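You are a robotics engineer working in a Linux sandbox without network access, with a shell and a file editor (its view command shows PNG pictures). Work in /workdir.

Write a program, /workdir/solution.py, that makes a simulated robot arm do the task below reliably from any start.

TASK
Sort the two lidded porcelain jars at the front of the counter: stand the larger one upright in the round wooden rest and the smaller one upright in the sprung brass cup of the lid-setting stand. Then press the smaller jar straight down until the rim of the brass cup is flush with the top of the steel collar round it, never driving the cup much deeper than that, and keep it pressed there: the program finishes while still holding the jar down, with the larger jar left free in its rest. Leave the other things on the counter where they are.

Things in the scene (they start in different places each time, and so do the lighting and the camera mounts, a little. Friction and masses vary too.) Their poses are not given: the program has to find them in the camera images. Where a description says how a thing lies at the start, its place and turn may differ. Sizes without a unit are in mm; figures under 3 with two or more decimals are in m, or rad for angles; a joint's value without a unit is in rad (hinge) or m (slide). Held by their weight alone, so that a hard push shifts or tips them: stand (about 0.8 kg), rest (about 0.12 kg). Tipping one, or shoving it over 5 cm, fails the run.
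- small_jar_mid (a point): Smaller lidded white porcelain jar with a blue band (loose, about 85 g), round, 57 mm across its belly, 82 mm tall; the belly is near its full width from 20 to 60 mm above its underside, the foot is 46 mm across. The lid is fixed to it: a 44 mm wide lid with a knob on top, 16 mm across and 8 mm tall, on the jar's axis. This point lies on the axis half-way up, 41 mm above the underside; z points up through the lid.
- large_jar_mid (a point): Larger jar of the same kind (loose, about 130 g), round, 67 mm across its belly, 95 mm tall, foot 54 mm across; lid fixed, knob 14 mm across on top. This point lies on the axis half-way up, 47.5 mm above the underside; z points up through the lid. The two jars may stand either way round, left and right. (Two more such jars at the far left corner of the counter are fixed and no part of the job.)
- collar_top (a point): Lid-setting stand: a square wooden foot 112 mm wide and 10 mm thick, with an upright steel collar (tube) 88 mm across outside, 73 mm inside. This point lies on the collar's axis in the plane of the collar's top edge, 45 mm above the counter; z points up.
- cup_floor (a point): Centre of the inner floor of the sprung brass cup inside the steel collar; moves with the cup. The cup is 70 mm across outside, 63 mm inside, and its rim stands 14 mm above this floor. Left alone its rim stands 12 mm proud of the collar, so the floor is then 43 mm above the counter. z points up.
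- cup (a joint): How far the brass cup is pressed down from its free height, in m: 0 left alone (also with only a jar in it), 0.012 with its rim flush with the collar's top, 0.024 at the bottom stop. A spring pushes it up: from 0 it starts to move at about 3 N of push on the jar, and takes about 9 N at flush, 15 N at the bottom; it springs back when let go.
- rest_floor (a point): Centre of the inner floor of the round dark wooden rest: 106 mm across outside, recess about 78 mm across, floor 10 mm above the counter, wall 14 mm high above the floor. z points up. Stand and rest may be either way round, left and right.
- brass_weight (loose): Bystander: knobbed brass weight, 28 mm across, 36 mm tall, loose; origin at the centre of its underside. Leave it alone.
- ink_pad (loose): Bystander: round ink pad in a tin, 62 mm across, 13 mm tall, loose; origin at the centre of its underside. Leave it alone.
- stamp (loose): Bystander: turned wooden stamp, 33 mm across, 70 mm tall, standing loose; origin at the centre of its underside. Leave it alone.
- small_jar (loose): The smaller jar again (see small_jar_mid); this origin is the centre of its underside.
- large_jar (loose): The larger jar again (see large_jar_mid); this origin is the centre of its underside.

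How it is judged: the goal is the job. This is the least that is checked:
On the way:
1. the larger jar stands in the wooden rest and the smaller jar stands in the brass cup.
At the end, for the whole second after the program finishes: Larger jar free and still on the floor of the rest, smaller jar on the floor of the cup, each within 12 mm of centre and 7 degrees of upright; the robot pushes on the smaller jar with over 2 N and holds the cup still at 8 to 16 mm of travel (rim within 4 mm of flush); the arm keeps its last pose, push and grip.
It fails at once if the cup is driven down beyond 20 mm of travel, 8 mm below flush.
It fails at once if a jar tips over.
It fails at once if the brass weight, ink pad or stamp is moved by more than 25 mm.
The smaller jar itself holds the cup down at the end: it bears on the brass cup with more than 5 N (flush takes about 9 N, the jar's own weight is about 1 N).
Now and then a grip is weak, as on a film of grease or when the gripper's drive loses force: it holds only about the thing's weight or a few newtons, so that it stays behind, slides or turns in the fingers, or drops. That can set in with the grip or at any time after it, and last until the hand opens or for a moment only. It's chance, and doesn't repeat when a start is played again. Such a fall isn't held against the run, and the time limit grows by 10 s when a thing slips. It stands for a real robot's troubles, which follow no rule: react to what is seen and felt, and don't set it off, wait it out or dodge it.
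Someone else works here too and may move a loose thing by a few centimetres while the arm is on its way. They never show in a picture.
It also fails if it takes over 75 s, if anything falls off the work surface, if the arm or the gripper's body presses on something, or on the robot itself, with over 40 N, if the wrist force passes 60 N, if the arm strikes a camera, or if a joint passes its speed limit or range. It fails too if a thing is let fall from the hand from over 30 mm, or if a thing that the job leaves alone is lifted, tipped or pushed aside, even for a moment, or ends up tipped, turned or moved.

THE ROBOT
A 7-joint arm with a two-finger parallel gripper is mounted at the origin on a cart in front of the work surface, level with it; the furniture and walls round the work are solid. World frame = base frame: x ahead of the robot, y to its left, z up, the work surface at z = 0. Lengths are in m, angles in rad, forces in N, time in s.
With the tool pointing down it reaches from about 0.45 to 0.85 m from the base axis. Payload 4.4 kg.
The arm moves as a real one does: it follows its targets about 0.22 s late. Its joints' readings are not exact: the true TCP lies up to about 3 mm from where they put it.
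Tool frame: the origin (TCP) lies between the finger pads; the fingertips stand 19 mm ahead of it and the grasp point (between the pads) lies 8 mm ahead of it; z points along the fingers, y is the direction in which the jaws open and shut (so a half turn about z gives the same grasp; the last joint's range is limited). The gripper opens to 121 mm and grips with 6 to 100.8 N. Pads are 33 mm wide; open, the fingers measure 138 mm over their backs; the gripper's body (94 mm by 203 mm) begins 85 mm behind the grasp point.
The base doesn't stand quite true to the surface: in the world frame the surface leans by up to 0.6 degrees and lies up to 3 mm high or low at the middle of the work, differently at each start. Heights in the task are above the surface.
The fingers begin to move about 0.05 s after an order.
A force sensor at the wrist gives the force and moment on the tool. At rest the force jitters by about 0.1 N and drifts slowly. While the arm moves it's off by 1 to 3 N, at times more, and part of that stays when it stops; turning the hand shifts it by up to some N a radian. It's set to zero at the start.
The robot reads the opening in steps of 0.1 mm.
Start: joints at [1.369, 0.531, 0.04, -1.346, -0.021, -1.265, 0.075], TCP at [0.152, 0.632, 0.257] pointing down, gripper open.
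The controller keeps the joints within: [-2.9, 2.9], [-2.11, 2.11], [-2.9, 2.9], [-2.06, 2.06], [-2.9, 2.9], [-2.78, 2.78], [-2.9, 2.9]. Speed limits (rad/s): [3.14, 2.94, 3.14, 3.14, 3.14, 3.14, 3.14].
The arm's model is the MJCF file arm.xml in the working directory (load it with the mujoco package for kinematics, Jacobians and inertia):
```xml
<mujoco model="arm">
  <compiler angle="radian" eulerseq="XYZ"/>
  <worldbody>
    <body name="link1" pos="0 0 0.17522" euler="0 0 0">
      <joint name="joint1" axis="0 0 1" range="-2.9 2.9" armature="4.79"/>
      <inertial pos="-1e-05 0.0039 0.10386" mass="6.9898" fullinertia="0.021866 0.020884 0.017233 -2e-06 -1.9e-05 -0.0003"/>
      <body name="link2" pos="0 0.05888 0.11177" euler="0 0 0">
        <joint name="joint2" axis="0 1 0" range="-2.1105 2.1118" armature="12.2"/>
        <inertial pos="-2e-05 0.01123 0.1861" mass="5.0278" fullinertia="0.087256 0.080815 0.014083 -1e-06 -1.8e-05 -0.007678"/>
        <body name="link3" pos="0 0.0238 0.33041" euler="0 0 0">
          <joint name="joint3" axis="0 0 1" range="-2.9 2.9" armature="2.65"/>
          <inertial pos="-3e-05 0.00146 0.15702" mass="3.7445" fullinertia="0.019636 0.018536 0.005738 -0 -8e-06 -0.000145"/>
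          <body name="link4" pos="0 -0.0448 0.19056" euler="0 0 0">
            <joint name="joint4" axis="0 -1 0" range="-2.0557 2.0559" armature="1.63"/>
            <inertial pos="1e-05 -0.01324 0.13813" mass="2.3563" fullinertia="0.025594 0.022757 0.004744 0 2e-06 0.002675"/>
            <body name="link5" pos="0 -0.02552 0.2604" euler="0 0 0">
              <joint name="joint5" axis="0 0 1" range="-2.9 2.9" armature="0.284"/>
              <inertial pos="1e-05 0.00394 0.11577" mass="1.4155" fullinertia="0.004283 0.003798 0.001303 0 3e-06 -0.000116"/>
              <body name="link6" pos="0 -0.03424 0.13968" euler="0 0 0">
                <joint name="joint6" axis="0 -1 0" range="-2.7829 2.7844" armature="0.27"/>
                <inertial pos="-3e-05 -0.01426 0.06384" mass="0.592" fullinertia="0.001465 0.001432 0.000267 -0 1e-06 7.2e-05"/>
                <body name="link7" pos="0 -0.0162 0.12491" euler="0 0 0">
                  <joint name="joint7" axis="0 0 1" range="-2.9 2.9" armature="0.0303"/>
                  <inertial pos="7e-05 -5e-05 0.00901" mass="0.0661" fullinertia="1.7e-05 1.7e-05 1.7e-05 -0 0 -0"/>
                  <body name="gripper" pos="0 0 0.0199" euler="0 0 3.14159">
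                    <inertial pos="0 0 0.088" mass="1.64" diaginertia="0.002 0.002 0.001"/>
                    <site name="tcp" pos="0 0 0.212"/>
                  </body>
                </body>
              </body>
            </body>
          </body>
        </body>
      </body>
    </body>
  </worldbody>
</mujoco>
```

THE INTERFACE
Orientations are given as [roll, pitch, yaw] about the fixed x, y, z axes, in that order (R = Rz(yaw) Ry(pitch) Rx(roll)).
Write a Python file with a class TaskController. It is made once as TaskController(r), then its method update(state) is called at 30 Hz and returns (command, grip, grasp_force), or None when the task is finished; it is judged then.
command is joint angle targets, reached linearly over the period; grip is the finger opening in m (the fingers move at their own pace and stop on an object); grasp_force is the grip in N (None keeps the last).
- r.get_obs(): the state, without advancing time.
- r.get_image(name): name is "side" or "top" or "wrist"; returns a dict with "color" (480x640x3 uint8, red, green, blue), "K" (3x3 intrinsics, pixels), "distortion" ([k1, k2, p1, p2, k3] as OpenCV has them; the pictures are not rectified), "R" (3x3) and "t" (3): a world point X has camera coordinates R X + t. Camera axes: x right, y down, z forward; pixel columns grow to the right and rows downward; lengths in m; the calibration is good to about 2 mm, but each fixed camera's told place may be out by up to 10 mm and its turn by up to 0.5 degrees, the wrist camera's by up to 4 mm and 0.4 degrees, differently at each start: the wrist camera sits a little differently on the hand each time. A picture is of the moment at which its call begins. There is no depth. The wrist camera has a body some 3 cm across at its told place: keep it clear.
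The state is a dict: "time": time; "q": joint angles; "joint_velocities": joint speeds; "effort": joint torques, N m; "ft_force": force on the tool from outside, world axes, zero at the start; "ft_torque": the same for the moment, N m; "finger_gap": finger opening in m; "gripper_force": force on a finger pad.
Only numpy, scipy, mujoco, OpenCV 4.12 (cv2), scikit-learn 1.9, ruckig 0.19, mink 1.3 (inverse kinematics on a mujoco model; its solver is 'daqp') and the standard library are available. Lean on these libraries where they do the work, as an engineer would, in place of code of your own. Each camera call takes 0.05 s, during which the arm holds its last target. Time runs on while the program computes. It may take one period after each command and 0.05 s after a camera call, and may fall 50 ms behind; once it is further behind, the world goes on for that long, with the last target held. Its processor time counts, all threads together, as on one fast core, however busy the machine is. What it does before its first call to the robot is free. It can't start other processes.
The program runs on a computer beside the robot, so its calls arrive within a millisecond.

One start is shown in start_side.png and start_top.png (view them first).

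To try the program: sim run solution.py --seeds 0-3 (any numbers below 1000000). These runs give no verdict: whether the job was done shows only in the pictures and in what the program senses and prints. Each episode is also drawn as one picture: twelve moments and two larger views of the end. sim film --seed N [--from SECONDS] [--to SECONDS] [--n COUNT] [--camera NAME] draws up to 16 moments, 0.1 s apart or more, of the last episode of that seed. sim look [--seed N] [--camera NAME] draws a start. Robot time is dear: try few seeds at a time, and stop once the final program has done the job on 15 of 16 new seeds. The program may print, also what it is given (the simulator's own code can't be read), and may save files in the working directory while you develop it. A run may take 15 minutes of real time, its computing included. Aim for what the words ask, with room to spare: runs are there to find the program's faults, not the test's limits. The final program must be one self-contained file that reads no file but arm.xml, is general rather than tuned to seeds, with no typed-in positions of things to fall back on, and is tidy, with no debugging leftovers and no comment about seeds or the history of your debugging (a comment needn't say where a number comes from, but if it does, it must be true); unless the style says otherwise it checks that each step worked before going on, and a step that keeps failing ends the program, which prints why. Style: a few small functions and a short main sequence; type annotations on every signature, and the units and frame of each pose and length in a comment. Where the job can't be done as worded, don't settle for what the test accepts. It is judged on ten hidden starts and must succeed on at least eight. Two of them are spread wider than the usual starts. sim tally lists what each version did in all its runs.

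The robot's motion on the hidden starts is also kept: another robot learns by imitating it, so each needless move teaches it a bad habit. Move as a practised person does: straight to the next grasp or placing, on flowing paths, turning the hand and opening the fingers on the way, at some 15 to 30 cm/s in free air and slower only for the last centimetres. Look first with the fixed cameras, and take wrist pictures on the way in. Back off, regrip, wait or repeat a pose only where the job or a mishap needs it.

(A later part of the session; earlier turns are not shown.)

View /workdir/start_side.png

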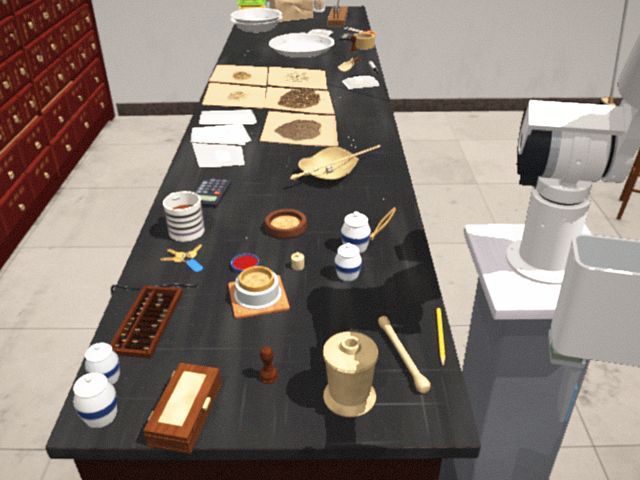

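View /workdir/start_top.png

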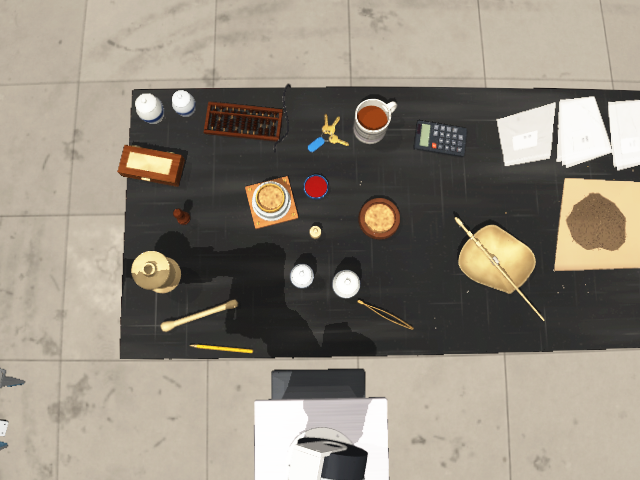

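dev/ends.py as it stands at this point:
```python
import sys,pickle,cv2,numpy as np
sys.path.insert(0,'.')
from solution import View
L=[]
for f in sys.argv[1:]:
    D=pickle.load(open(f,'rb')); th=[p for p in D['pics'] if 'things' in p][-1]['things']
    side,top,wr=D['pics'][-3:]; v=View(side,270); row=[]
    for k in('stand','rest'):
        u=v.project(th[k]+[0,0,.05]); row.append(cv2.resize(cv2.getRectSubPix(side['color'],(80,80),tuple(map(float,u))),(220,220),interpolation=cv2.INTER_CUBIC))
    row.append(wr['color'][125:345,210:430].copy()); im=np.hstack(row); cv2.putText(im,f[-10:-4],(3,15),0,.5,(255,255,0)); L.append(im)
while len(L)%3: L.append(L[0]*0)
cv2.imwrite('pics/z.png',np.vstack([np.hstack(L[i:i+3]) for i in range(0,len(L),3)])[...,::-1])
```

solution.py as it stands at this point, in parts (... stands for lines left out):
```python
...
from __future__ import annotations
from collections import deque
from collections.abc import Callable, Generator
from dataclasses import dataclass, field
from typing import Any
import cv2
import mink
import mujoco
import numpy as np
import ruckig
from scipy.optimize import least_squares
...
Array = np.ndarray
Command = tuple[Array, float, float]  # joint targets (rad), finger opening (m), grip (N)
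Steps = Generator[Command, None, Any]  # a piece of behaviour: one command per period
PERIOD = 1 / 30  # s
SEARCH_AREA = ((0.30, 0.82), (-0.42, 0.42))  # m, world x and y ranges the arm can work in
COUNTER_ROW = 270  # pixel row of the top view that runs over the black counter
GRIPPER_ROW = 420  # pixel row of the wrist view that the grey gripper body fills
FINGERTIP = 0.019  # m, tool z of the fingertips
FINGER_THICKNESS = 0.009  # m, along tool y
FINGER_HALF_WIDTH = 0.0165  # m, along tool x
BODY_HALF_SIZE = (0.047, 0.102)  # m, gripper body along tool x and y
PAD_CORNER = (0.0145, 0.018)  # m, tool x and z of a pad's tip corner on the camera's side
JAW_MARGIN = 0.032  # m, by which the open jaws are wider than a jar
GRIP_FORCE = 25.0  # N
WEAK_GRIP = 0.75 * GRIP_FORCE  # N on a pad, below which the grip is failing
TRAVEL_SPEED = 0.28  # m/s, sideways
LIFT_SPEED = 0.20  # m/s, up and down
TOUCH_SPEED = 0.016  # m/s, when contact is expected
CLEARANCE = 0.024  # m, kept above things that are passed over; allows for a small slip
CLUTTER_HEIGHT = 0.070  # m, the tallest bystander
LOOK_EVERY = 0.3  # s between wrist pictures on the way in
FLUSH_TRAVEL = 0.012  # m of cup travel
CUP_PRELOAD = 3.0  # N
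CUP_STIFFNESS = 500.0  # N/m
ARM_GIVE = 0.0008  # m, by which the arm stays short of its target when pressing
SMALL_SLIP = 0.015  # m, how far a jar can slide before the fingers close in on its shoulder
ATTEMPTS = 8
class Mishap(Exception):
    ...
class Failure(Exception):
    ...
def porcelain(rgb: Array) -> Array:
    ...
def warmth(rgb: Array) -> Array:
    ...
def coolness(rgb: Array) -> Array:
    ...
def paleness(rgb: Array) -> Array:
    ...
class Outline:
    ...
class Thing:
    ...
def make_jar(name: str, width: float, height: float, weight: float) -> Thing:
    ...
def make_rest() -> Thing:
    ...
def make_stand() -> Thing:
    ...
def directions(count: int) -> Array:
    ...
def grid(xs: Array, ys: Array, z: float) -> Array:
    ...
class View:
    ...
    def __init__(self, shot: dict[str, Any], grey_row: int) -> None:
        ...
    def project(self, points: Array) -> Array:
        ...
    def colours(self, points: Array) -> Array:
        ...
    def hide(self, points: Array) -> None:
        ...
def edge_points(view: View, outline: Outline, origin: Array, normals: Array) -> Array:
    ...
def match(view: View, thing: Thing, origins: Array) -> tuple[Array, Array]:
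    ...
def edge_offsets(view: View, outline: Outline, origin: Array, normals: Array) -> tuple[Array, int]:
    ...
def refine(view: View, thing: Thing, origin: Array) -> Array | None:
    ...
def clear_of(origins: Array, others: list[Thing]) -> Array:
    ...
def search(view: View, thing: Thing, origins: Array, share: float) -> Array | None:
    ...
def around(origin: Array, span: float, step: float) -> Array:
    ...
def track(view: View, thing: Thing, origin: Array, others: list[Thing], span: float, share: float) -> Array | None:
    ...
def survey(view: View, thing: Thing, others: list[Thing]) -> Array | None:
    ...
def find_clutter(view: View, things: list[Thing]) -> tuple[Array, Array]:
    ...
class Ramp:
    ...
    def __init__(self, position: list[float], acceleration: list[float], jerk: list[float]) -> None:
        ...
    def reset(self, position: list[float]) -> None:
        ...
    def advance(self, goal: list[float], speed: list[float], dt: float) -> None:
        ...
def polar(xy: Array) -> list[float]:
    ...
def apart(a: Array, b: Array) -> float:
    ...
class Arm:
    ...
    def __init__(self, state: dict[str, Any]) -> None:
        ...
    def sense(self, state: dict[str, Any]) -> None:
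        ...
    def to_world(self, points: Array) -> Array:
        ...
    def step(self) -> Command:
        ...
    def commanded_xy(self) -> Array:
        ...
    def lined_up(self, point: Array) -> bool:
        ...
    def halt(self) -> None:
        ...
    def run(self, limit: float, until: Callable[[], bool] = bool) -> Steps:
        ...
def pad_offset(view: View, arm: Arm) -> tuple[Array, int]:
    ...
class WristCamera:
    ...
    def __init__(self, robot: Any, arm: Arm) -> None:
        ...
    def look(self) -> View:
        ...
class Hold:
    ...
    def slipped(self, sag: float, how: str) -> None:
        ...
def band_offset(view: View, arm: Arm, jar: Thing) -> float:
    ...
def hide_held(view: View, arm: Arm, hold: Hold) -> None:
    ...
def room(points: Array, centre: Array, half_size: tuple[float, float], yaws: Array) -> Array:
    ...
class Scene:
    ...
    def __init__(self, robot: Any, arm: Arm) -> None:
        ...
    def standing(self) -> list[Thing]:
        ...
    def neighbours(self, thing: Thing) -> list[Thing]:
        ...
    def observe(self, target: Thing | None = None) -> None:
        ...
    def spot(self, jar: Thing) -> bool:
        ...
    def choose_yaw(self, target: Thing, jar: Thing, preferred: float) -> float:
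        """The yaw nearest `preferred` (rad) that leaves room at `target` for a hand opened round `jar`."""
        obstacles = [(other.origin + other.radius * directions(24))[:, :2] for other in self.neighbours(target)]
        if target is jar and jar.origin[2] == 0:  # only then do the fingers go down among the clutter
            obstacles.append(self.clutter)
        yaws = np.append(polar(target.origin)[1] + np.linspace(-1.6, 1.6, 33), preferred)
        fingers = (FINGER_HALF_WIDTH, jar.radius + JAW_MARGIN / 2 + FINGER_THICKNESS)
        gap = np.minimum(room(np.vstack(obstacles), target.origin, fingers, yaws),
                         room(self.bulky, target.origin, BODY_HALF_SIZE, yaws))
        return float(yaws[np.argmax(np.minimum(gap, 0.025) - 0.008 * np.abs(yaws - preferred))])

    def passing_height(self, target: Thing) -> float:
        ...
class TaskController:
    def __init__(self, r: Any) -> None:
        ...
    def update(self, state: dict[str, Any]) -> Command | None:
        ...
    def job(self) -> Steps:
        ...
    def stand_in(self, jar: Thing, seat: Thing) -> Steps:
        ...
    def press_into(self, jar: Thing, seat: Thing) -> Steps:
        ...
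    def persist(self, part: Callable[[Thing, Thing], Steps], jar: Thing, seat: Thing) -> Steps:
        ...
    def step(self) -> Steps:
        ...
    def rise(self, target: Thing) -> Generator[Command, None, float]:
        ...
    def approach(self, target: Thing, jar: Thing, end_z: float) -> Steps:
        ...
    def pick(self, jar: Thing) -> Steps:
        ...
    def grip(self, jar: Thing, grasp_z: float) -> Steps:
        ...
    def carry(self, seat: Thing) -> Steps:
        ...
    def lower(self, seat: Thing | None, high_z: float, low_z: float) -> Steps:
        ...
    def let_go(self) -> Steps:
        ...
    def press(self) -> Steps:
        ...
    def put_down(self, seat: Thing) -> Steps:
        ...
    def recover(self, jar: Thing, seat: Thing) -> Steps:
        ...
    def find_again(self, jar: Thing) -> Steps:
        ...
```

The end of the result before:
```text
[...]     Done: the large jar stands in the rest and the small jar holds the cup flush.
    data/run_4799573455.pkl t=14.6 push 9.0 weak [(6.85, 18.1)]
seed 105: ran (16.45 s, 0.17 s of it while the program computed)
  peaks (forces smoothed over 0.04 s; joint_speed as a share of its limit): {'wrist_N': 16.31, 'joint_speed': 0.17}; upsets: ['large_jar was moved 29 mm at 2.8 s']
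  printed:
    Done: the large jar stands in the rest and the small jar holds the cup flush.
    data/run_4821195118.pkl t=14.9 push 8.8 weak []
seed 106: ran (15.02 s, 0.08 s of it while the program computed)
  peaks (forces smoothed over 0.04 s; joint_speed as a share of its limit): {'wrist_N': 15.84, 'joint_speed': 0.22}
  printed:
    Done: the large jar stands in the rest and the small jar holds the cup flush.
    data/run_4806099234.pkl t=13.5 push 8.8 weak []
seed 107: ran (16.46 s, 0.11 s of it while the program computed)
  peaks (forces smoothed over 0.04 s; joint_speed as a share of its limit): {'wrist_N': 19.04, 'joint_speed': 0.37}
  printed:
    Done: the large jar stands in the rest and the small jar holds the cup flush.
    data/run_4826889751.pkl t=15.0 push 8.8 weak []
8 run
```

```bash
cd /workdir; cat > dev/plot.py <<'E'
import sys,pickle,cv2,numpy as np
L=[]
for f in sys.argv[1:]:
    D=pickle.load(open(f,'rb')); g=D['log']; t=np.array([l['st']['time'] for l in g]); P=np.array([l['tcp'] for l in g])
    v=np.linalg.norm(np.gradient(P,t,axis=0),axis=1); im=np.full((300,1000,3),255,'u1')
    def ln(x,y,c): cv2.polylines(im,[np.c_[x,y].astype('i4')],False,c,1,cv2.LINE_AA)
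    for y in(.1,.2,.3): ln([0,740],[290-y*700]*2,(220,220,220))
    X=t*42
    ln(X,290-P[:,2]*700,(200,0,0)); ln(X,290-v*700,(0,0,220)); ln(X,150-np.array([l['sweep'][2] for l in g])*70,(0,150,0)); ln(X,290-np.array([l['st']['finger_gap'] for l in g])*400,(0,0,0))
    ln(900-P[:,1]*300,290-P[:,0]*350,(0,0,0)); ln(900-P[:,1]*300,300-P[:,2]*500,(200,0,0))
    cv2.putText(im,f[-10:-4]+' z blue, speed red, yaw green, gap black',(3,15),0,.5,(0,0,0)); L.append(im)
while len(L)%2: L.append(L[0]*0)
cv2.imwrite('pics/p.png',np.vstack([np.hstack(L[i:i+2]) for i in range(0,len(L),2)]))
E
python dev/plot.py data/run_*; python dev/ends.py data/run_*
```

View /workdir/pics/p.png

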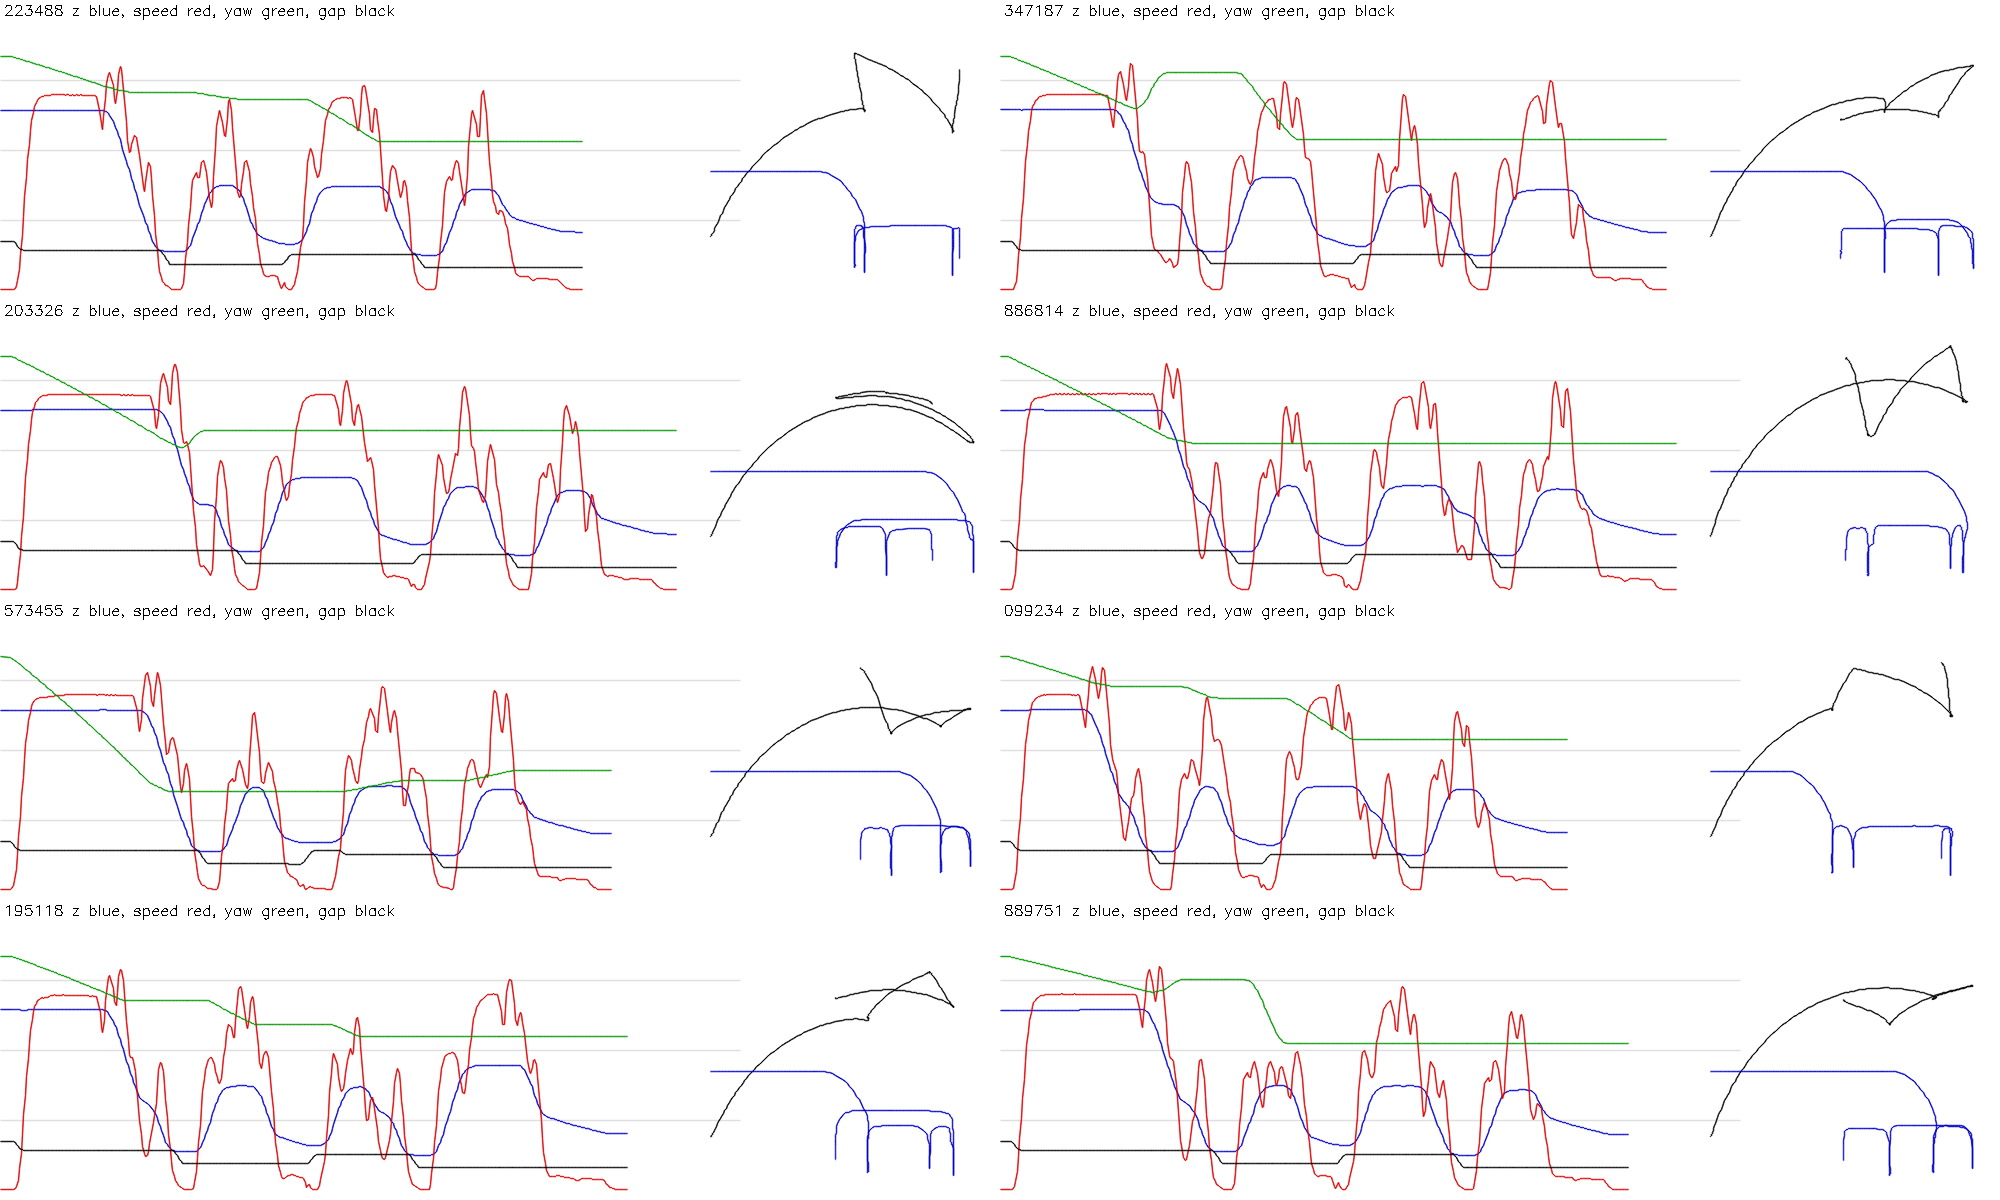

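```bash
cd /workdir; python - <<'E'
s=open('solution.py').read()
a="        return float(yaws[np.argmax(np.minimum(gap, 0.025) - 0.008 * np.abs(yaws - preferred))])\n"
assert a in s
s=s.replace(a,"""        turning = 0.008 * np.abs(yaws - preferred) + 0.004 * (yaws != preferred)  # m of room a turn must gain
        return float(yaws[np.argmax(np.minimum(gap, 0.025) - turning)])
""")
open('solution.py','w').write(s)
import pickle,glob,cv2,numpy as np,sys
from solution import *
L=[]
for f in sorted(glob.glob('data/run_*')):
    D=pickle.load(open(f,'rb')); a=D['pics'][0]; b=D['pics'][-2]
    A,B=[cv2.cvtColor(x['color'],cv2.COLOR_RGB2GRAY)[130:330,150:460] for x in(a,b)]
    L.append(cv2.resize(np.dstack([A,B,B]),None,fx=1.6,fy=1.6))
cv2.imwrite('pics/p.png',np.vstack([np.hstack(L[i:i+4]) for i in(0,4)])[...,::-1])
E
cat solution.py | sed -n '1,/^class TaskController/p'; awk 'length>120' solution.py; wc -l solution.py
```

View /workdir/pics/p.png

```text
"""Stand the large jar in the rest, then stand the small jar in the sprung cup and hold it flush.

Lengths are in m, angles in rad, forces in N and times in s. Positions are in the world
frame unless marked otherwise. The tool always points down; its yaw is the heading of its
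x axis, the side that carries the wrist camera.
"""
from __future__ import annotations

from collections import deque
from collections.abc import Callable, Generator
from dataclasses import dataclass, field
from typing import Any

import cv2
import mink
import mujoco
import numpy as np
import ruckig
from scipy.optimize import least_squares

cv2.setNumThreads(1)

Array = np.ndarray
Command = tuple[Array, float, float]  # joint targets (rad), finger opening (m), grip (N)
Steps = Generator[Command, None, Any]  # a piece of behaviour: one command per period

PERIOD = 1 / 30  # s
SEARCH_AREA = ((0.30, 0.82), (-0.42, 0.42))  # m, world x and y ranges the arm can work in
COUNTER_ROW = 270  # pixel row of the top view that runs over the black counter
GRIPPER_ROW = 420  # pixel row of the wrist view that the grey gripper body fills

FINGERTIP = 0.019  # m, tool z of the fingertips
FINGER_THICKNESS = 0.009  # m, along tool y
FINGER_HALF_WIDTH = 0.0165  # m, along tool x
BODY_HALF_SIZE = (0.047, 0.102)  # m, gripper body along tool x and y
PAD_CORNER = (0.0145, 0.018)  # m, tool x and z of a pad's tip corner on the camera's side
JAW_MARGIN = 0.032  # m, by which the open jaws are wider than a jar
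GRIP_FORCE = 25.0  # N
WEAK_GRIP = 0.75 * GRIP_FORCE  # N on a pad, below which the grip is failing

TRAVEL_SPEED = 0.28  # m/s, sideways
LIFT_SPEED = 0.20  # m/s, up and down
TOUCH_SPEED = 0.016  # m/s, when contact is expected
CLEARANCE = 0.024  # m, kept above things that are passed over; allows for a small slip
CLUTTER_HEIGHT = 0.070  # m, the tallest bystander
LOOK_EVERY = 0.3  # s between wrist pictures on the way in

FLUSH_TRAVEL = 0.012  # m of cup travel
CUP_PRELOAD = 3.0  # N
CUP_STIFFNESS = 500.0  # N/m
ARM_GIVE = 0.0008  # m, by which the arm stays short of its target when pressing
SMALL_SLIP = 0.015  # m, how far a jar can slide before the fingers close in on its shoulder
ATTEMPTS = 8


class Mishap(Exception):
    """A step did not work, but may when tried again."""


class Failure(Exception):
    """The job cannot be finished."""


# ---------------------------------------------------------------- what the things look like

def porcelain(rgb: Array) -> Array:
    """High on white glaze and on the blue band, low on the counter and on wood."""
    red, blue = rgb[..., 0], rgb[..., 2]
    glaze = (blue + 3 * np.maximum(blue - red - 10, 0)) * np.clip((0.22 - warmth(rgb)) / 0.14, 0, 1)
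    return np.log(np.clip(glaze, 50, 255) + 30)


def warmth(rgb: Array) -> Array:
    """High on brass, cork and wood and low on anything grey, in light and shade alike."""
    return 2 * (rgb[..., 0] - rgb[..., 2]) / (rgb[..., 0] + rgb[..., 2] + 20)


def coolness(rgb: Array) -> Array:
    """High on steel and on the blue finger pads, low on brass and wood."""
    return -warmth(rgb)


def paleness(rgb: Array) -> Array:
    """High on cork and white glaze, low on dark wood and the blue band."""
    return np.log(rgb[..., 1] + 20)


@dataclass(frozen=True)
class Outline:
    """The visible edge of a turned shape; `tone` is higher inside it than outside."""
    rings: list[tuple[float, float]]  # m, (radius, height above the thing's underside)
    tone: Callable[[Array], Array]
    recessed: bool = False  # only what shows through all the rings is seen


@dataclass(eq=False)
class Thing:
    name: str
    radius: float  # m
    height: float  # m
    outlines: list[Outline]
    floor: float = 0.0  # m above the underside: where a jar stands in this thing
    weight: float = 0.0  # N
    grasp: float = 0.0  # m above the underside: where the TCP goes to hold this thing
    origin: Array = field(default_factory=lambda: np.zeros(3))  # m, world, centre of the underside
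    seen: float = -np.inf  # s, when the wrist camera last measured it


def make_jar(name: str, width: float, height: float, weight: float) -> Thing:
    """A jar `width` m across its belly and `height` m tall that weighs `weight` N."""
    profile = [(0.81, 0.0), (0.935, 0.2), (1.0, 0.38), (1.01, 0.5), (0.92, 0.64), (0.745, 0.86)]
    rings = [(r * width / 2, z * height) for r, z in profile]
    return Thing(name, width / 2, height, [Outline(rings, porcelain)], weight=weight, grasp=0.36 * height + FINGERTIP)


def make_rest() -> Thing:
    wall = Outline([(0.053, 0.0), (0.0505, 0.022)], warmth)
    cork = Outline([(0.038, 0.010), (0.0415, 0.024)], paleness, recessed=True)
    return Thing("rest", 0.053, 0.024, [wall, cork], floor=0.010)


def make_stand() -> Thing:
    cup = Outline([(0.0355, 0.045), (0.034, 0.057)], warmth)
    collar = Outline([(0.0495, 0.011), (0.044, 0.045)], coolness)
    return Thing("stand", 0.046, 0.057, [cup, collar], floor=0.043)


# ---------------------------------------------------------------- finding them in pictures

def directions(count: int) -> Array:
    """Horizontal unit vectors spread evenly round the circle, shape (count, 3)."""
    angle = np.linspace(0, 2 * np.pi, count, endpoint=False)
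    return np.column_stack([np.cos(angle), np.sin(angle), np.zeros(count)])


def grid(xs: Array, ys: Array, z: float) -> Array:
    """All points (x, y, z) of a horizontal grid, shape (n, 3)."""
    return np.stack(np.meshgrid(xs, ys, [z], indexing="ij"), axis=-1).reshape(-1, 3)


class View:
    """A picture that is read at world points; hidden pixels read as NaN."""

    def __init__(self, shot: dict[str, Any], grey_row: int) -> None:
        """The colours are balanced on the middle of `grey_row`, which shows mostly grey or black."""
        grey = np.median(shot["color"][grey_row - 30:grey_row + 30:3, 200:440:3], axis=(0, 1)) + 1
        self.rgb = cv2.transform(shot["color"], np.diag(grey.max() / grey)).astype(np.float32)
        self.K, self.distortion, self.R = shot["K"], shot["distortion"], shot["R"]
        self.eye = -self.R.T @ shot["t"]  # m, world

    def project(self, points: Array) -> Array:
        """Pixel coordinates of world points (m); the lenses have only radial distortion."""
        cam = (points - self.eye).astype(np.float32) @ self.R.T.astype(np.float32)
        x, y = cam[..., 0] / cam[..., 2], cam[..., 1] / cam[..., 2]
        r2 = np.minimum(x * x + y * y, 1.0)
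        k1, k2, _, _, k3 = map(float, self.distortion)
        scale = 1 + r2 * (k1 + r2 * (k2 + r2 * k3))
        (fx, _, cx), (_, fy, cy), _ = self.K.tolist()
        return np.stack([fx * x * scale + cx, fy * y * scale + cy], axis=-1)

    def colours(self, points: Array) -> Array:
        """The colours seen at an (n, m, 3) array of world points (m)."""
        return cv2.remap(self.rgb, self.project(points), None, cv2.INTER_LINEAR, borderValue=(np.nan,) * 3)

    def hide(self, points: Array) -> None:
        """Blank out the convex body with these world points (m) as its corners."""
        hull = cv2.convexHull(self.project(points).astype(np.int32))
        cv2.fillConvexPoly(self.rgb, hull, (np.nan,) * 3)


def edge_points(view: View, outline: Outline, origin: Array, normals: Array) -> Array:
    """For each outward normal, the point that bounds the outline in `view` (m, from `origin`)."""
    radius, height = np.array(outline.rings).T
    magnification = 1 / (view.eye[2] - origin[2] - height)
    extent = ((normals @ (origin - view.eye))[:, None] + radius) * magnification
    ring = extent.argmin(axis=1) if outline.recessed else extent.argmax(axis=1)
    return normals * radius[ring, None] + np.outer(height[ring], [0, 0, 1])


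def match(view: View, thing: Thing, origins: Array) -> tuple[Array, Array]:
    """For each trial origin (m, world): how well the outlines show (0..1), and the share in view."""
    normals = directions(24)
    scores, shares = [], []
    for outline in thing.outlines:
        edge = origins[:, None] + edge_points(view, outline, origins.mean(axis=0), normals)
        inside, outside = (outline.tone(view.colours(edge + side * normals)) for side in (-0.003, 0.003))
        contrast = np.clip((inside - outside) / 0.4, -1, 1)
        in_view = np.isfinite(contrast).sum(axis=1)
        scores.append(np.nansum(contrast, axis=1) / (in_view + 2))
        shares.append(in_view / len(normals))
    return np.mean(scores, axis=0), np.mean(shares, axis=0)


def edge_offsets(view: View, outline: Outline, origin: Array, normals: Array) -> tuple[Array, int]:
    """How far (m) outside the expected outline the edge lies (NaN: none), and the count in view."""
    along = np.linspace(-0.005, 0.005, 41)
    edge = origin + edge_points(view, outline, origin, normals)
    tone = outline.tone(view.colours(edge[:, None] + along[:, None] * normals[:, None]))
    drop = tone[:, :-6] - tone[:, 6:]
    in_view = np.isfinite(drop).all(axis=1)
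    drop = np.nan_to_num(drop)
    weight = np.maximum(drop - 0.7 * drop.max(axis=1, keepdims=True), 0) + 1e-9
    offset = weight @ along[3:-3] / weight.sum(axis=1)
    return np.where(in_view & (drop.max(axis=1) > 0.12), offset, np.nan), int(in_view.sum())


def refine(view: View, thing: Thing, origin: Array) -> Array | None:
    """Fit the outlines to the edges near `origin` (m, world); None if they do not fit."""
    normals = directions(72)
    for _ in range(2):
        found = [edge_offsets(view, outline, origin, normals) for outline in thing.outlines]
        offset = np.concatenate([offsets for offsets, _ in found])
        in_view = sum(count for _, count in found)
        normal = np.tile(normals[:, :2], (len(found), 1))[np.isfinite(offset)]
        offset = offset[np.isfinite(offset)]
        if len(offset) < 15:
            return None
        fit = least_squares(lambda mm: normal @ mm - 1000 * offset, np.zeros(2), jac=lambda mm: normal.copy(),
                            loss="soft_l1", f_scale=0.4, xtol=1e-2)
        origin = origin + np.append(fit.x / 1000, 0)
    agreeing = normal[np.abs(fit.fun) < 1.15]  # mm; a tilted or lying jar strays further than this
    pinned = np.linalg.eigvalsh(agreeing.T @ agreeing)[0] > 5
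    return origin if pinned and len(agreeing) > 0.68 * in_view else None


def clear_of(origins: Array, others: list[Thing]) -> Array:
    """Those trial origins (m, world) that do not lie inside one of `others`."""
    for other in others:
        origins = origins[np.linalg.norm((origins - other.origin)[:, :2], axis=1) > other.radius]
    return origins


def search(view: View, thing: Thing, origins: Array, share: float) -> Array | None:
    """The best trial origin (m, world) that has `share` of the outlines in view, if any is good."""
    if not len(origins):
        return None
    scores, shares = match(view, thing, origins)
    scores[shares < share] = 0
    return origins[scores.argmax()] if scores.max() > 0.5 else None


def around(origin: Array, span: float, step: float) -> Array:
    """Trial origins within `span` m of `origin` (m, world), `step` m apart."""
    offsets = np.arange(-span, span + step / 2, step)
    return grid(origin[0] + offsets, origin[1] + offsets, origin[2])


def track(view: View, thing: Thing, origin: Array, others: list[Thing], span: float, share: float) -> Array | None:
    """Measure a thing that stands within `span` m of `origin` (m, world) and has `share` in view."""
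    guess = search(view, thing, clear_of(around(origin, span, 0.003 if span < 0.03 else 0.004), others), share)
    return None if guess is None else refine(view, thing, guess)


def survey(view: View, thing: Thing, others: list[Thing]) -> Array | None:
    """Find the origin (m, world) of a thing anywhere in the search area of the top view."""
    origins = clear_of(grid(*(np.arange(*limits, 0.007) for limits in SEARCH_AREA), 0.0), others)
    likely = origins[np.argsort(-match(view, thing, origins)[0])[:20]]
    return search(view, thing, np.vstack([around(origin, 0.006, 0.002) for origin in likely]), 0.9)


def find_clutter(view: View, things: list[Thing]) -> tuple[Array, Array]:
    """World xy (m) of what the top view shows besides `things`: all of it, and the bulky cores."""
    xs, ys = (np.arange(low - 0.1, high + 0.1, 0.004) for low, high in SEARCH_AREA)
    points = grid(xs, ys, 0.02).reshape(len(xs), len(ys), 3)
    rgb = np.nan_to_num(view.colours(points))
    covered = (rgb.max(axis=2) > 2.2 * np.median(rgb.max(axis=2))) | (np.abs(warmth(rgb)) > 0.4)
    for thing in things:
        covered &= np.linalg.norm((points - thing.origin)[..., :2], axis=2) > thing.radius + 0.014
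    covered = cv2.morphologyEx(covered.astype(np.uint8), cv2.MORPH_OPEN, np.ones((4, 4)))
    bulky = cv2.erode(covered, cv2.getStructuringElement(cv2.MORPH_ELLIPSE, (19, 19)))
    return points[covered > 0][::2, :2], points[bulky > 0][::2, :2]


# ---------------------------------------------------------------- the robot

class Ramp:
    """Jerk-limited motion of a few coordinates towards a goal that may change at any time."""

    def __init__(self, position: list[float], acceleration: list[float], jerk: list[float]) -> None:
        self.planner = ruckig.Ruckig(len(position))
        self.path = ruckig.Trajectory(len(position))
        self.input = ruckig.InputParameter(len(position))
        self.input.max_acceleration, self.input.max_jerk = acceleration, jerk
        self.reset(position)

    def reset(self, position: list[float]) -> None:
        """Stand still at `position`."""
        self.position = self.input.current_position = position
        self.input.current_velocity = self.input.current_acceleration = [0.0] * len(position)
        self.time_left = 0.0

    def advance(self, goal: list[float], speed: list[float], dt: float) -> None:
        """Move for `dt` s towards `goal`, each coordinate at no more than its `speed`."""
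        self.input.target_position, self.input.max_velocity = goal, speed
        try:
            self.input.synchronization = ruckig.Synchronization.Phase
            self.planner.calculate(self.input, self.path)
        except ruckig.RuckigError:  # no synchronised plan was found: let each coordinate go its own way
            self.input.synchronization = ruckig.Synchronization.No
            self.planner.calculate(self.input, self.path)
        self.position, velocity, acceleration = self.path.at_time(min(dt, self.path.duration))
        self.input.current_position = self.position
        self.input.current_velocity = np.round(velocity, 9).tolist()
        self.input.current_acceleration = np.round(acceleration, 9).tolist()
        self.time_left = max(self.path.duration - dt, 0.0)


def polar(xy: Array) -> list[float]:
    """Distance (m) and bearing (rad) of a world point from the base axis."""
    return [float(np.hypot(xy[0], xy[1])), float(np.arctan2(xy[1], xy[0]))]


def apart(a: Array, b: Array) -> float:
    """The horizontal distance (m) between two world points."""
    return float(np.linalg.norm(a[:2] - b[:2]))


class Arm:
    """Steers the downward-pointing tool to goals that the task may change in any period."""

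    def __init__(self, state: dict[str, Any]) -> None:
        model = mujoco.MjModel.from_xml_path("arm.xml")
        model.jnt_range[:] *= 0.985
        model.jnt_range[2] = (-1.25, 1.25)  # swinging the elbow further gains no reach
        self.measured = mink.Configuration(model)
        self.commanded = mink.Configuration(model, state["q"])
        self.tool_task = mink.FrameTask("tcp", "site", position_cost=1.0, orientation_cost=0.05)
        self.elbow_task = mink.PostureTask(model, cost=[0, 0, 0.002, 0, 0, 0, 0])
        self.limits = [mink.ConfigurationLimit(model)]
        self.pushes: deque[float] = deque(maxlen=8)  # N, latest upward forces on the tool
        self.heights: deque[float] = deque(maxlen=8)  # m, latest world z of the TCP
        self.sense(state)
        self.stepped = self.time
        self.goal_xy, self.goal_z = self.tcp[:2], float(self.tcp[2])  # m, world
        self.goal_yaw = float(np.arctan2(self.rotation[1, 0], self.rotation[0, 0]))
        self.goal_elbow = float(state["q"][2])  # rad, joint 3
        self.creeping = False  # whether goal_z sinks slowly once the tool is there
        self.opening, self.grip = self.gap, GRIP_FORCE
        # Sweeping in distance and bearing keeps the tool outside the arm's inner reach limit.
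        self.sweep = Ramp([*polar(self.tcp), self.goal_yaw, self.goal_elbow],
                          acceleration=[0.8, 1.5, 4.0, 2.0], jerk=[5.0, 9.0, 25.0, 12.0])
        self.lift = Ramp([self.goal_z], acceleration=[0.9], jerk=[8.0])

    def sense(self, state: dict[str, Any]) -> None:
        self.state, self.time, self.gap = state, state["time"], state["finger_gap"]
        self.pushes.append(float(state["ft_force"][2]))
        self.measured.update(state["q"])
        pose = self.measured.get_transform_frame_to_world("tcp", "site")
        self.tcp, self.rotation = pose.translation().copy(), pose.rotation().as_matrix()  # m, world
        self.heights.append(float(self.tcp[2]))

    def to_world(self, points: Array) -> Array:
        """World coordinates of points given in the tool frame (m)."""
        return self.tcp + points @ self.rotation.T

    def step(self) -> Command:
        """Advance towards the goals by the time since the last step."""
        dt, self.stepped = float(np.clip(self.time - self.stepped, PERIOD, 3 * PERIOD)), self.time
        goal, (distance, bearing, _, _) = polar(self.goal_xy), self.sweep.position
        way = np.abs([goal[0] - distance, (goal[1] - bearing) * distance]) + 1e-9
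        outward, across = TRAVEL_SPEED * np.maximum(way / np.linalg.norm(way), 0.3)
        self.sweep.advance([*goal, self.goal_yaw, self.goal_elbow], [outward, across / distance, 1.4, 0.8], dt)
        if self.creeping and self.lift.position[0] < self.goal_z + 0.004:
            self.goal_z -= TOUCH_SPEED * dt
        self.lift.advance([self.goal_z], [LIFT_SPEED], dt)

        _, _, yaw, elbow = self.sweep.position
        position = np.append(self.commanded_xy(), self.lift.position)
        self.tool_task.set_target(
            mink.SE3.from_rotation_and_translation(mink.SO3.from_rpy_radians(np.pi, 0, yaw), position))
        self.elbow_task.set_target(np.array([0, 0, elbow, 0, 0, 0, 0]))
        for _ in range(3):
            move = mink.solve_ik(self.commanded, [self.tool_task, self.elbow_task], 1.0, "daqp", 1e-6,
                                 limits=self.limits)
            self.commanded.integrate_inplace(move, 1.0)
        return self.commanded.q.copy(), self.opening, self.grip

    def commanded_xy(self) -> Array:
        """The world xy (m) that the joint targets now stand for; the tool follows a little later."""
        distance, bearing, _, _ = self.sweep.position
        return distance * np.array([np.cos(bearing), np.sin(bearing)])

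    def lined_up(self, point: Array) -> bool:
        """Whether the joint targets have the tool above `point` (m, world) and done turning."""
        return apart(self.commanded_xy(), point) < 0.004 and abs(self.sweep.position[2] - self.goal_yaw) < 0.1

    def halt(self) -> None:
        """Stop going up or down, at the height the tool has actually reached."""
        self.goal_z, self.creeping = float(self.tcp[2]), False
        self.lift.reset([self.goal_z])

    def run(self, limit: float, until: Callable[[], bool] = bool) -> Steps:
        """Keep moving for `limit` s or until the condition holds; returns whether it did."""
        end = self.time + limit
        while not until() and self.time < end:
            yield self.step()
        return until()


def pad_offset(view: View, arm: Arm) -> tuple[Array, int]:
    """Where the wrist camera sits off its told place (m, tool frame), judged by the finger pads.

    Also returns the pixel row at which the gripper's body begins to hide the view.
    """
    blue = (coolness(cv2.GaussianBlur(view.rgb, (3, 3), 0)) > 0.22).astype(np.uint8)
    count, labels, stats, _ = cv2.connectedComponentsWithStats(cv2.morphologyEx(blue, cv2.MORPH_CLOSE, np.ones((3, 3))))
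    if count < 3:
        raise Failure("the wrist camera does not show the finger pads")
    left, top, _, height, area = stats.T
    pads = sorted(1 + np.argsort(-area[1:])[:2], key=left.__getitem__)
    slopes, misses = [], []
    for pad, side in zip(pads, (-1, 1)):
        inner = [side * (side * np.flatnonzero(row)).min() for row in labels[top[pad] + 2:top[pad] + 8] == pad]
        corner = arm.to_world(np.array([PAD_CORNER[0], side * arm.gap / 2, PAD_CORNER[1]]))
        pixel = view.project(corner)
        misses.append([np.mean(inner) - side / 2, top[pad] - 0.5] - pixel)
        slopes.append((view.project(corner - 0.001 * arm.rotation.T) - pixel).T / 0.001)
    offset = np.linalg.lstsq(np.vstack(slopes), np.concatenate(misses), rcond=None)[0]
    if np.linalg.norm(offset) > 0.012:
        raise Failure("the finger pads are not where the wrist camera should see them")
    return offset, int((top + height)[pads].min()) - 3


class WristCamera:
    """The wrist camera, with its told place on the hand corrected."""

    def __init__(self, robot: Any, arm: Arm) -> None:
        self.robot, self.arm = robot, arm
        self.taken = -np.inf  # s, time of the latest picture
        self.offset, self.body_row = pad_offset(View(robot.get_image("wrist"), GRIPPER_ROW), arm)

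    def look(self) -> View:
        """Take a picture, with the gripper blanked out."""
        arm = self.arm
        arm.sense(self.robot.get_obs())
        view = View(self.robot.get_image("wrist"), GRIPPER_ROW)
        self.taken = arm.time
        view.eye = view.eye + arm.rotation @ self.offset
        view.rgb[self.body_row:] = np.nan
        for side in (-1, 1):
            finger = [(x, side * (arm.gap / 2 + y), z) for x in (-0.018, 0.018)
                      for y in (-0.001, FINGER_THICKNESS + 0.002) for z in (-0.07, FINGERTIP + 0.001)]
            view.hide(arm.to_world(np.array(finger)))
        return view


@dataclass
class Hold:
    """A jar in the hand, and how it sat there when it was taken."""
    jar: Thing
    gap: float  # m, finger opening
    band: float  # m, see band_offset
    rise: float  # m, how much higher than planned the TCP was when the fingers closed
    firm_at: Array  # m, world: the TCP when the grip was last known to be good
    sag: float = 0.0  # m, the most that the jar may have slid down since
    aloft: bool = False  # lifted and not yet set down

    def slipped(self, sag: float, how: str) -> None:
        """Raise a mishap, unless a slip of `sag` m is already allowed for."""
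        if sag > self.sag:
            self.sag = sag
            raise Mishap(f"the {self.jar.name} {how}")


def band_offset(view: View, arm: Arm, jar: Thing) -> float:
    """Where the top of the held jar's blue band shows (m along tool x); NaN if it does not."""
    normals = np.array([[np.cos(angle), np.sin(angle), 0] for angle in np.linspace(-0.4, 0.4, 9)]) @ arm.rotation.T
    band = Outline([(jar.radius, 0.0)], paleness)
    offsets, _ = edge_offsets(view, band, arm.to_world(np.array([0, 0, jar.grasp - 0.47 * jar.height])), normals)
    return float(np.median(offsets))


def hide_held(view: View, arm: Arm, hold: Hold) -> None:
    """Blank out the jar that is in the hand."""
    rings = [directions(24) * (radius + 0.002) + [0, 0, hold.jar.grasp + sag - z]
             for radius, z in hold.jar.outlines[0].rings for sag in (0, hold.sag)]
    view.hide(arm.to_world(np.vstack(rings)))


# ---------------------------------------------------------------- what is where

def room(points: Array, centre: Array, half_size: tuple[float, float], yaws: Array) -> Array:
    """For each yaw, the gap (m) from a rectangle at `centre` to the nearest of `points` (m, world xy)."""
    points = points - centre[:2]
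    points = points[np.linalg.norm(points, axis=1) < 0.15]
    along = np.abs(points @ [np.cos(yaws), np.sin(yaws)]) - half_size[0]
    across = np.abs(points @ [-np.sin(yaws), np.cos(yaws)]) - half_size[1]
    return np.hypot(np.maximum(along, 0), np.maximum(across, 0)).min(axis=0, initial=1.0)


class Scene:
    """Where the things stand, as found from the top and kept up to date with the wrist camera."""

    def __init__(self, robot: Any, arm: Arm) -> None:
        self.arm = arm
        self.large = make_jar("large jar", 0.067, 0.095, 1.3)
        self.small = make_jar("small jar", 0.057, 0.082, 0.85)
        self.rest, self.stand = make_rest(), make_stand()
        self.things = [self.stand, self.rest, self.large, self.small]
        self.hold: Hold | None = None
        top = View(robot.get_image("top"), COUNTER_ROW)
        for count, thing in enumerate(self.things):
            origin = survey(top, thing, self.things[:count])
            if origin is None:
                raise Failure(f"the {thing.name} is not in the top view")
            thing.origin = origin
        self.clutter, self.bulky = find_clutter(top, self.things)
        self.camera = WristCamera(robot, arm)

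    def standing(self) -> list[Thing]:
        """The things that are not in the hand."""
        return [thing for thing in self.things if not (self.hold and thing is self.hold.jar)]

    def neighbours(self, thing: Thing) -> list[Thing]:
        """The other things, except one that `thing` holds or stands in."""
        return [other for other in self.standing() if apart(other.origin, thing.origin) > 0.025]

    def observe(self, target: Thing | None = None) -> None:
        """Take a wrist picture; update what shows in it, searching more widely for `target`."""
        view = self.camera.look()
        hold = self.hold
        if hold:
            if not abs(band_offset(view, self.arm, hold.jar) - hold.band) < 0.0008:
                hold.slipped(SMALL_SLIP, "shifted in the fingers")
            hide_held(view, self.arm, hold)
        for thing in self.standing():
            for span, share in ((0.024, 0.2), (0.064, 0.4)) if thing is target else ((0.021, 0.7),):
                origin = track(view, thing, thing.origin, self.neighbours(thing), span, share)
                if origin is not None:
                    thing.origin, thing.seen = origin, self.arm.time
                    break

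    def spot(self, jar: Thing) -> bool:
        """Look for a lost jar, standing in the rest, in the cup or on the counter near the hand."""
        view = self.camera.look()
        others = [thing for thing in self.things if thing is not jar]
        places = [(seat.origin + [0, 0, seat.floor], 0.015, [self.large if jar is self.small else self.small])
                  for seat in (self.rest, self.stand)]
        for origin, span, taken in [*places, (self.arm.tcp * [1, 1, 0], 0.14, others)]:
            found = track(view, jar, origin, taken, span, 0.5)
            if found is not None:
                jar.origin, jar.seen = found, self.arm.time
                return True
        return False

    def choose_yaw(self, target: Thing, jar: Thing, preferred: float) -> float:
        """The yaw nearest `preferred` (rad) that leaves room at `target` for a hand opened round `jar`."""
        obstacles = [(other.origin + other.radius * directions(24))[:, :2] for other in self.neighbours(target)]
        if target is jar and jar.origin[2] == 0:  # only then do the fingers go down among the clutter
            obstacles.append(self.clutter)
        yaws = np.append(polar(target.origin)[1] + np.linspace(-1.6, 1.6, 33), preferred)
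        fingers = (FINGER_HALF_WIDTH, jar.radius + JAW_MARGIN / 2 + FINGER_THICKNESS)
        gap = np.minimum(room(np.vstack(obstacles), target.origin, fingers, yaws),
                         room(self.bulky, target.origin, BODY_HALF_SIZE, yaws))
        turning = 0.008 * np.abs(yaws - preferred) + 0.004 * (yaws != preferred)  # m of room a turn must gain
        return float(yaws[np.argmax(np.minimum(gap, 0.025) - turning)])

    def passing_height(self, target: Thing) -> float:
        """The world z (m) of the tallest thing near the way from the hand to `target`."""
        distance, bearing = np.linspace(polar(self.arm.tcp), polar(target.origin), 30).T
        way = np.column_stack([distance * np.cos(bearing), distance * np.sin(bearing)])
        tops = [thing.origin[2] + thing.height for thing in self.standing()
                if np.linalg.norm(way - thing.origin[:2], axis=1).min() < thing.radius + 0.09]
        return max([CLUTTER_HEIGHT, *tops])


# ---------------------------------------------------------------- the job

class TaskController:
810 solution.py
```

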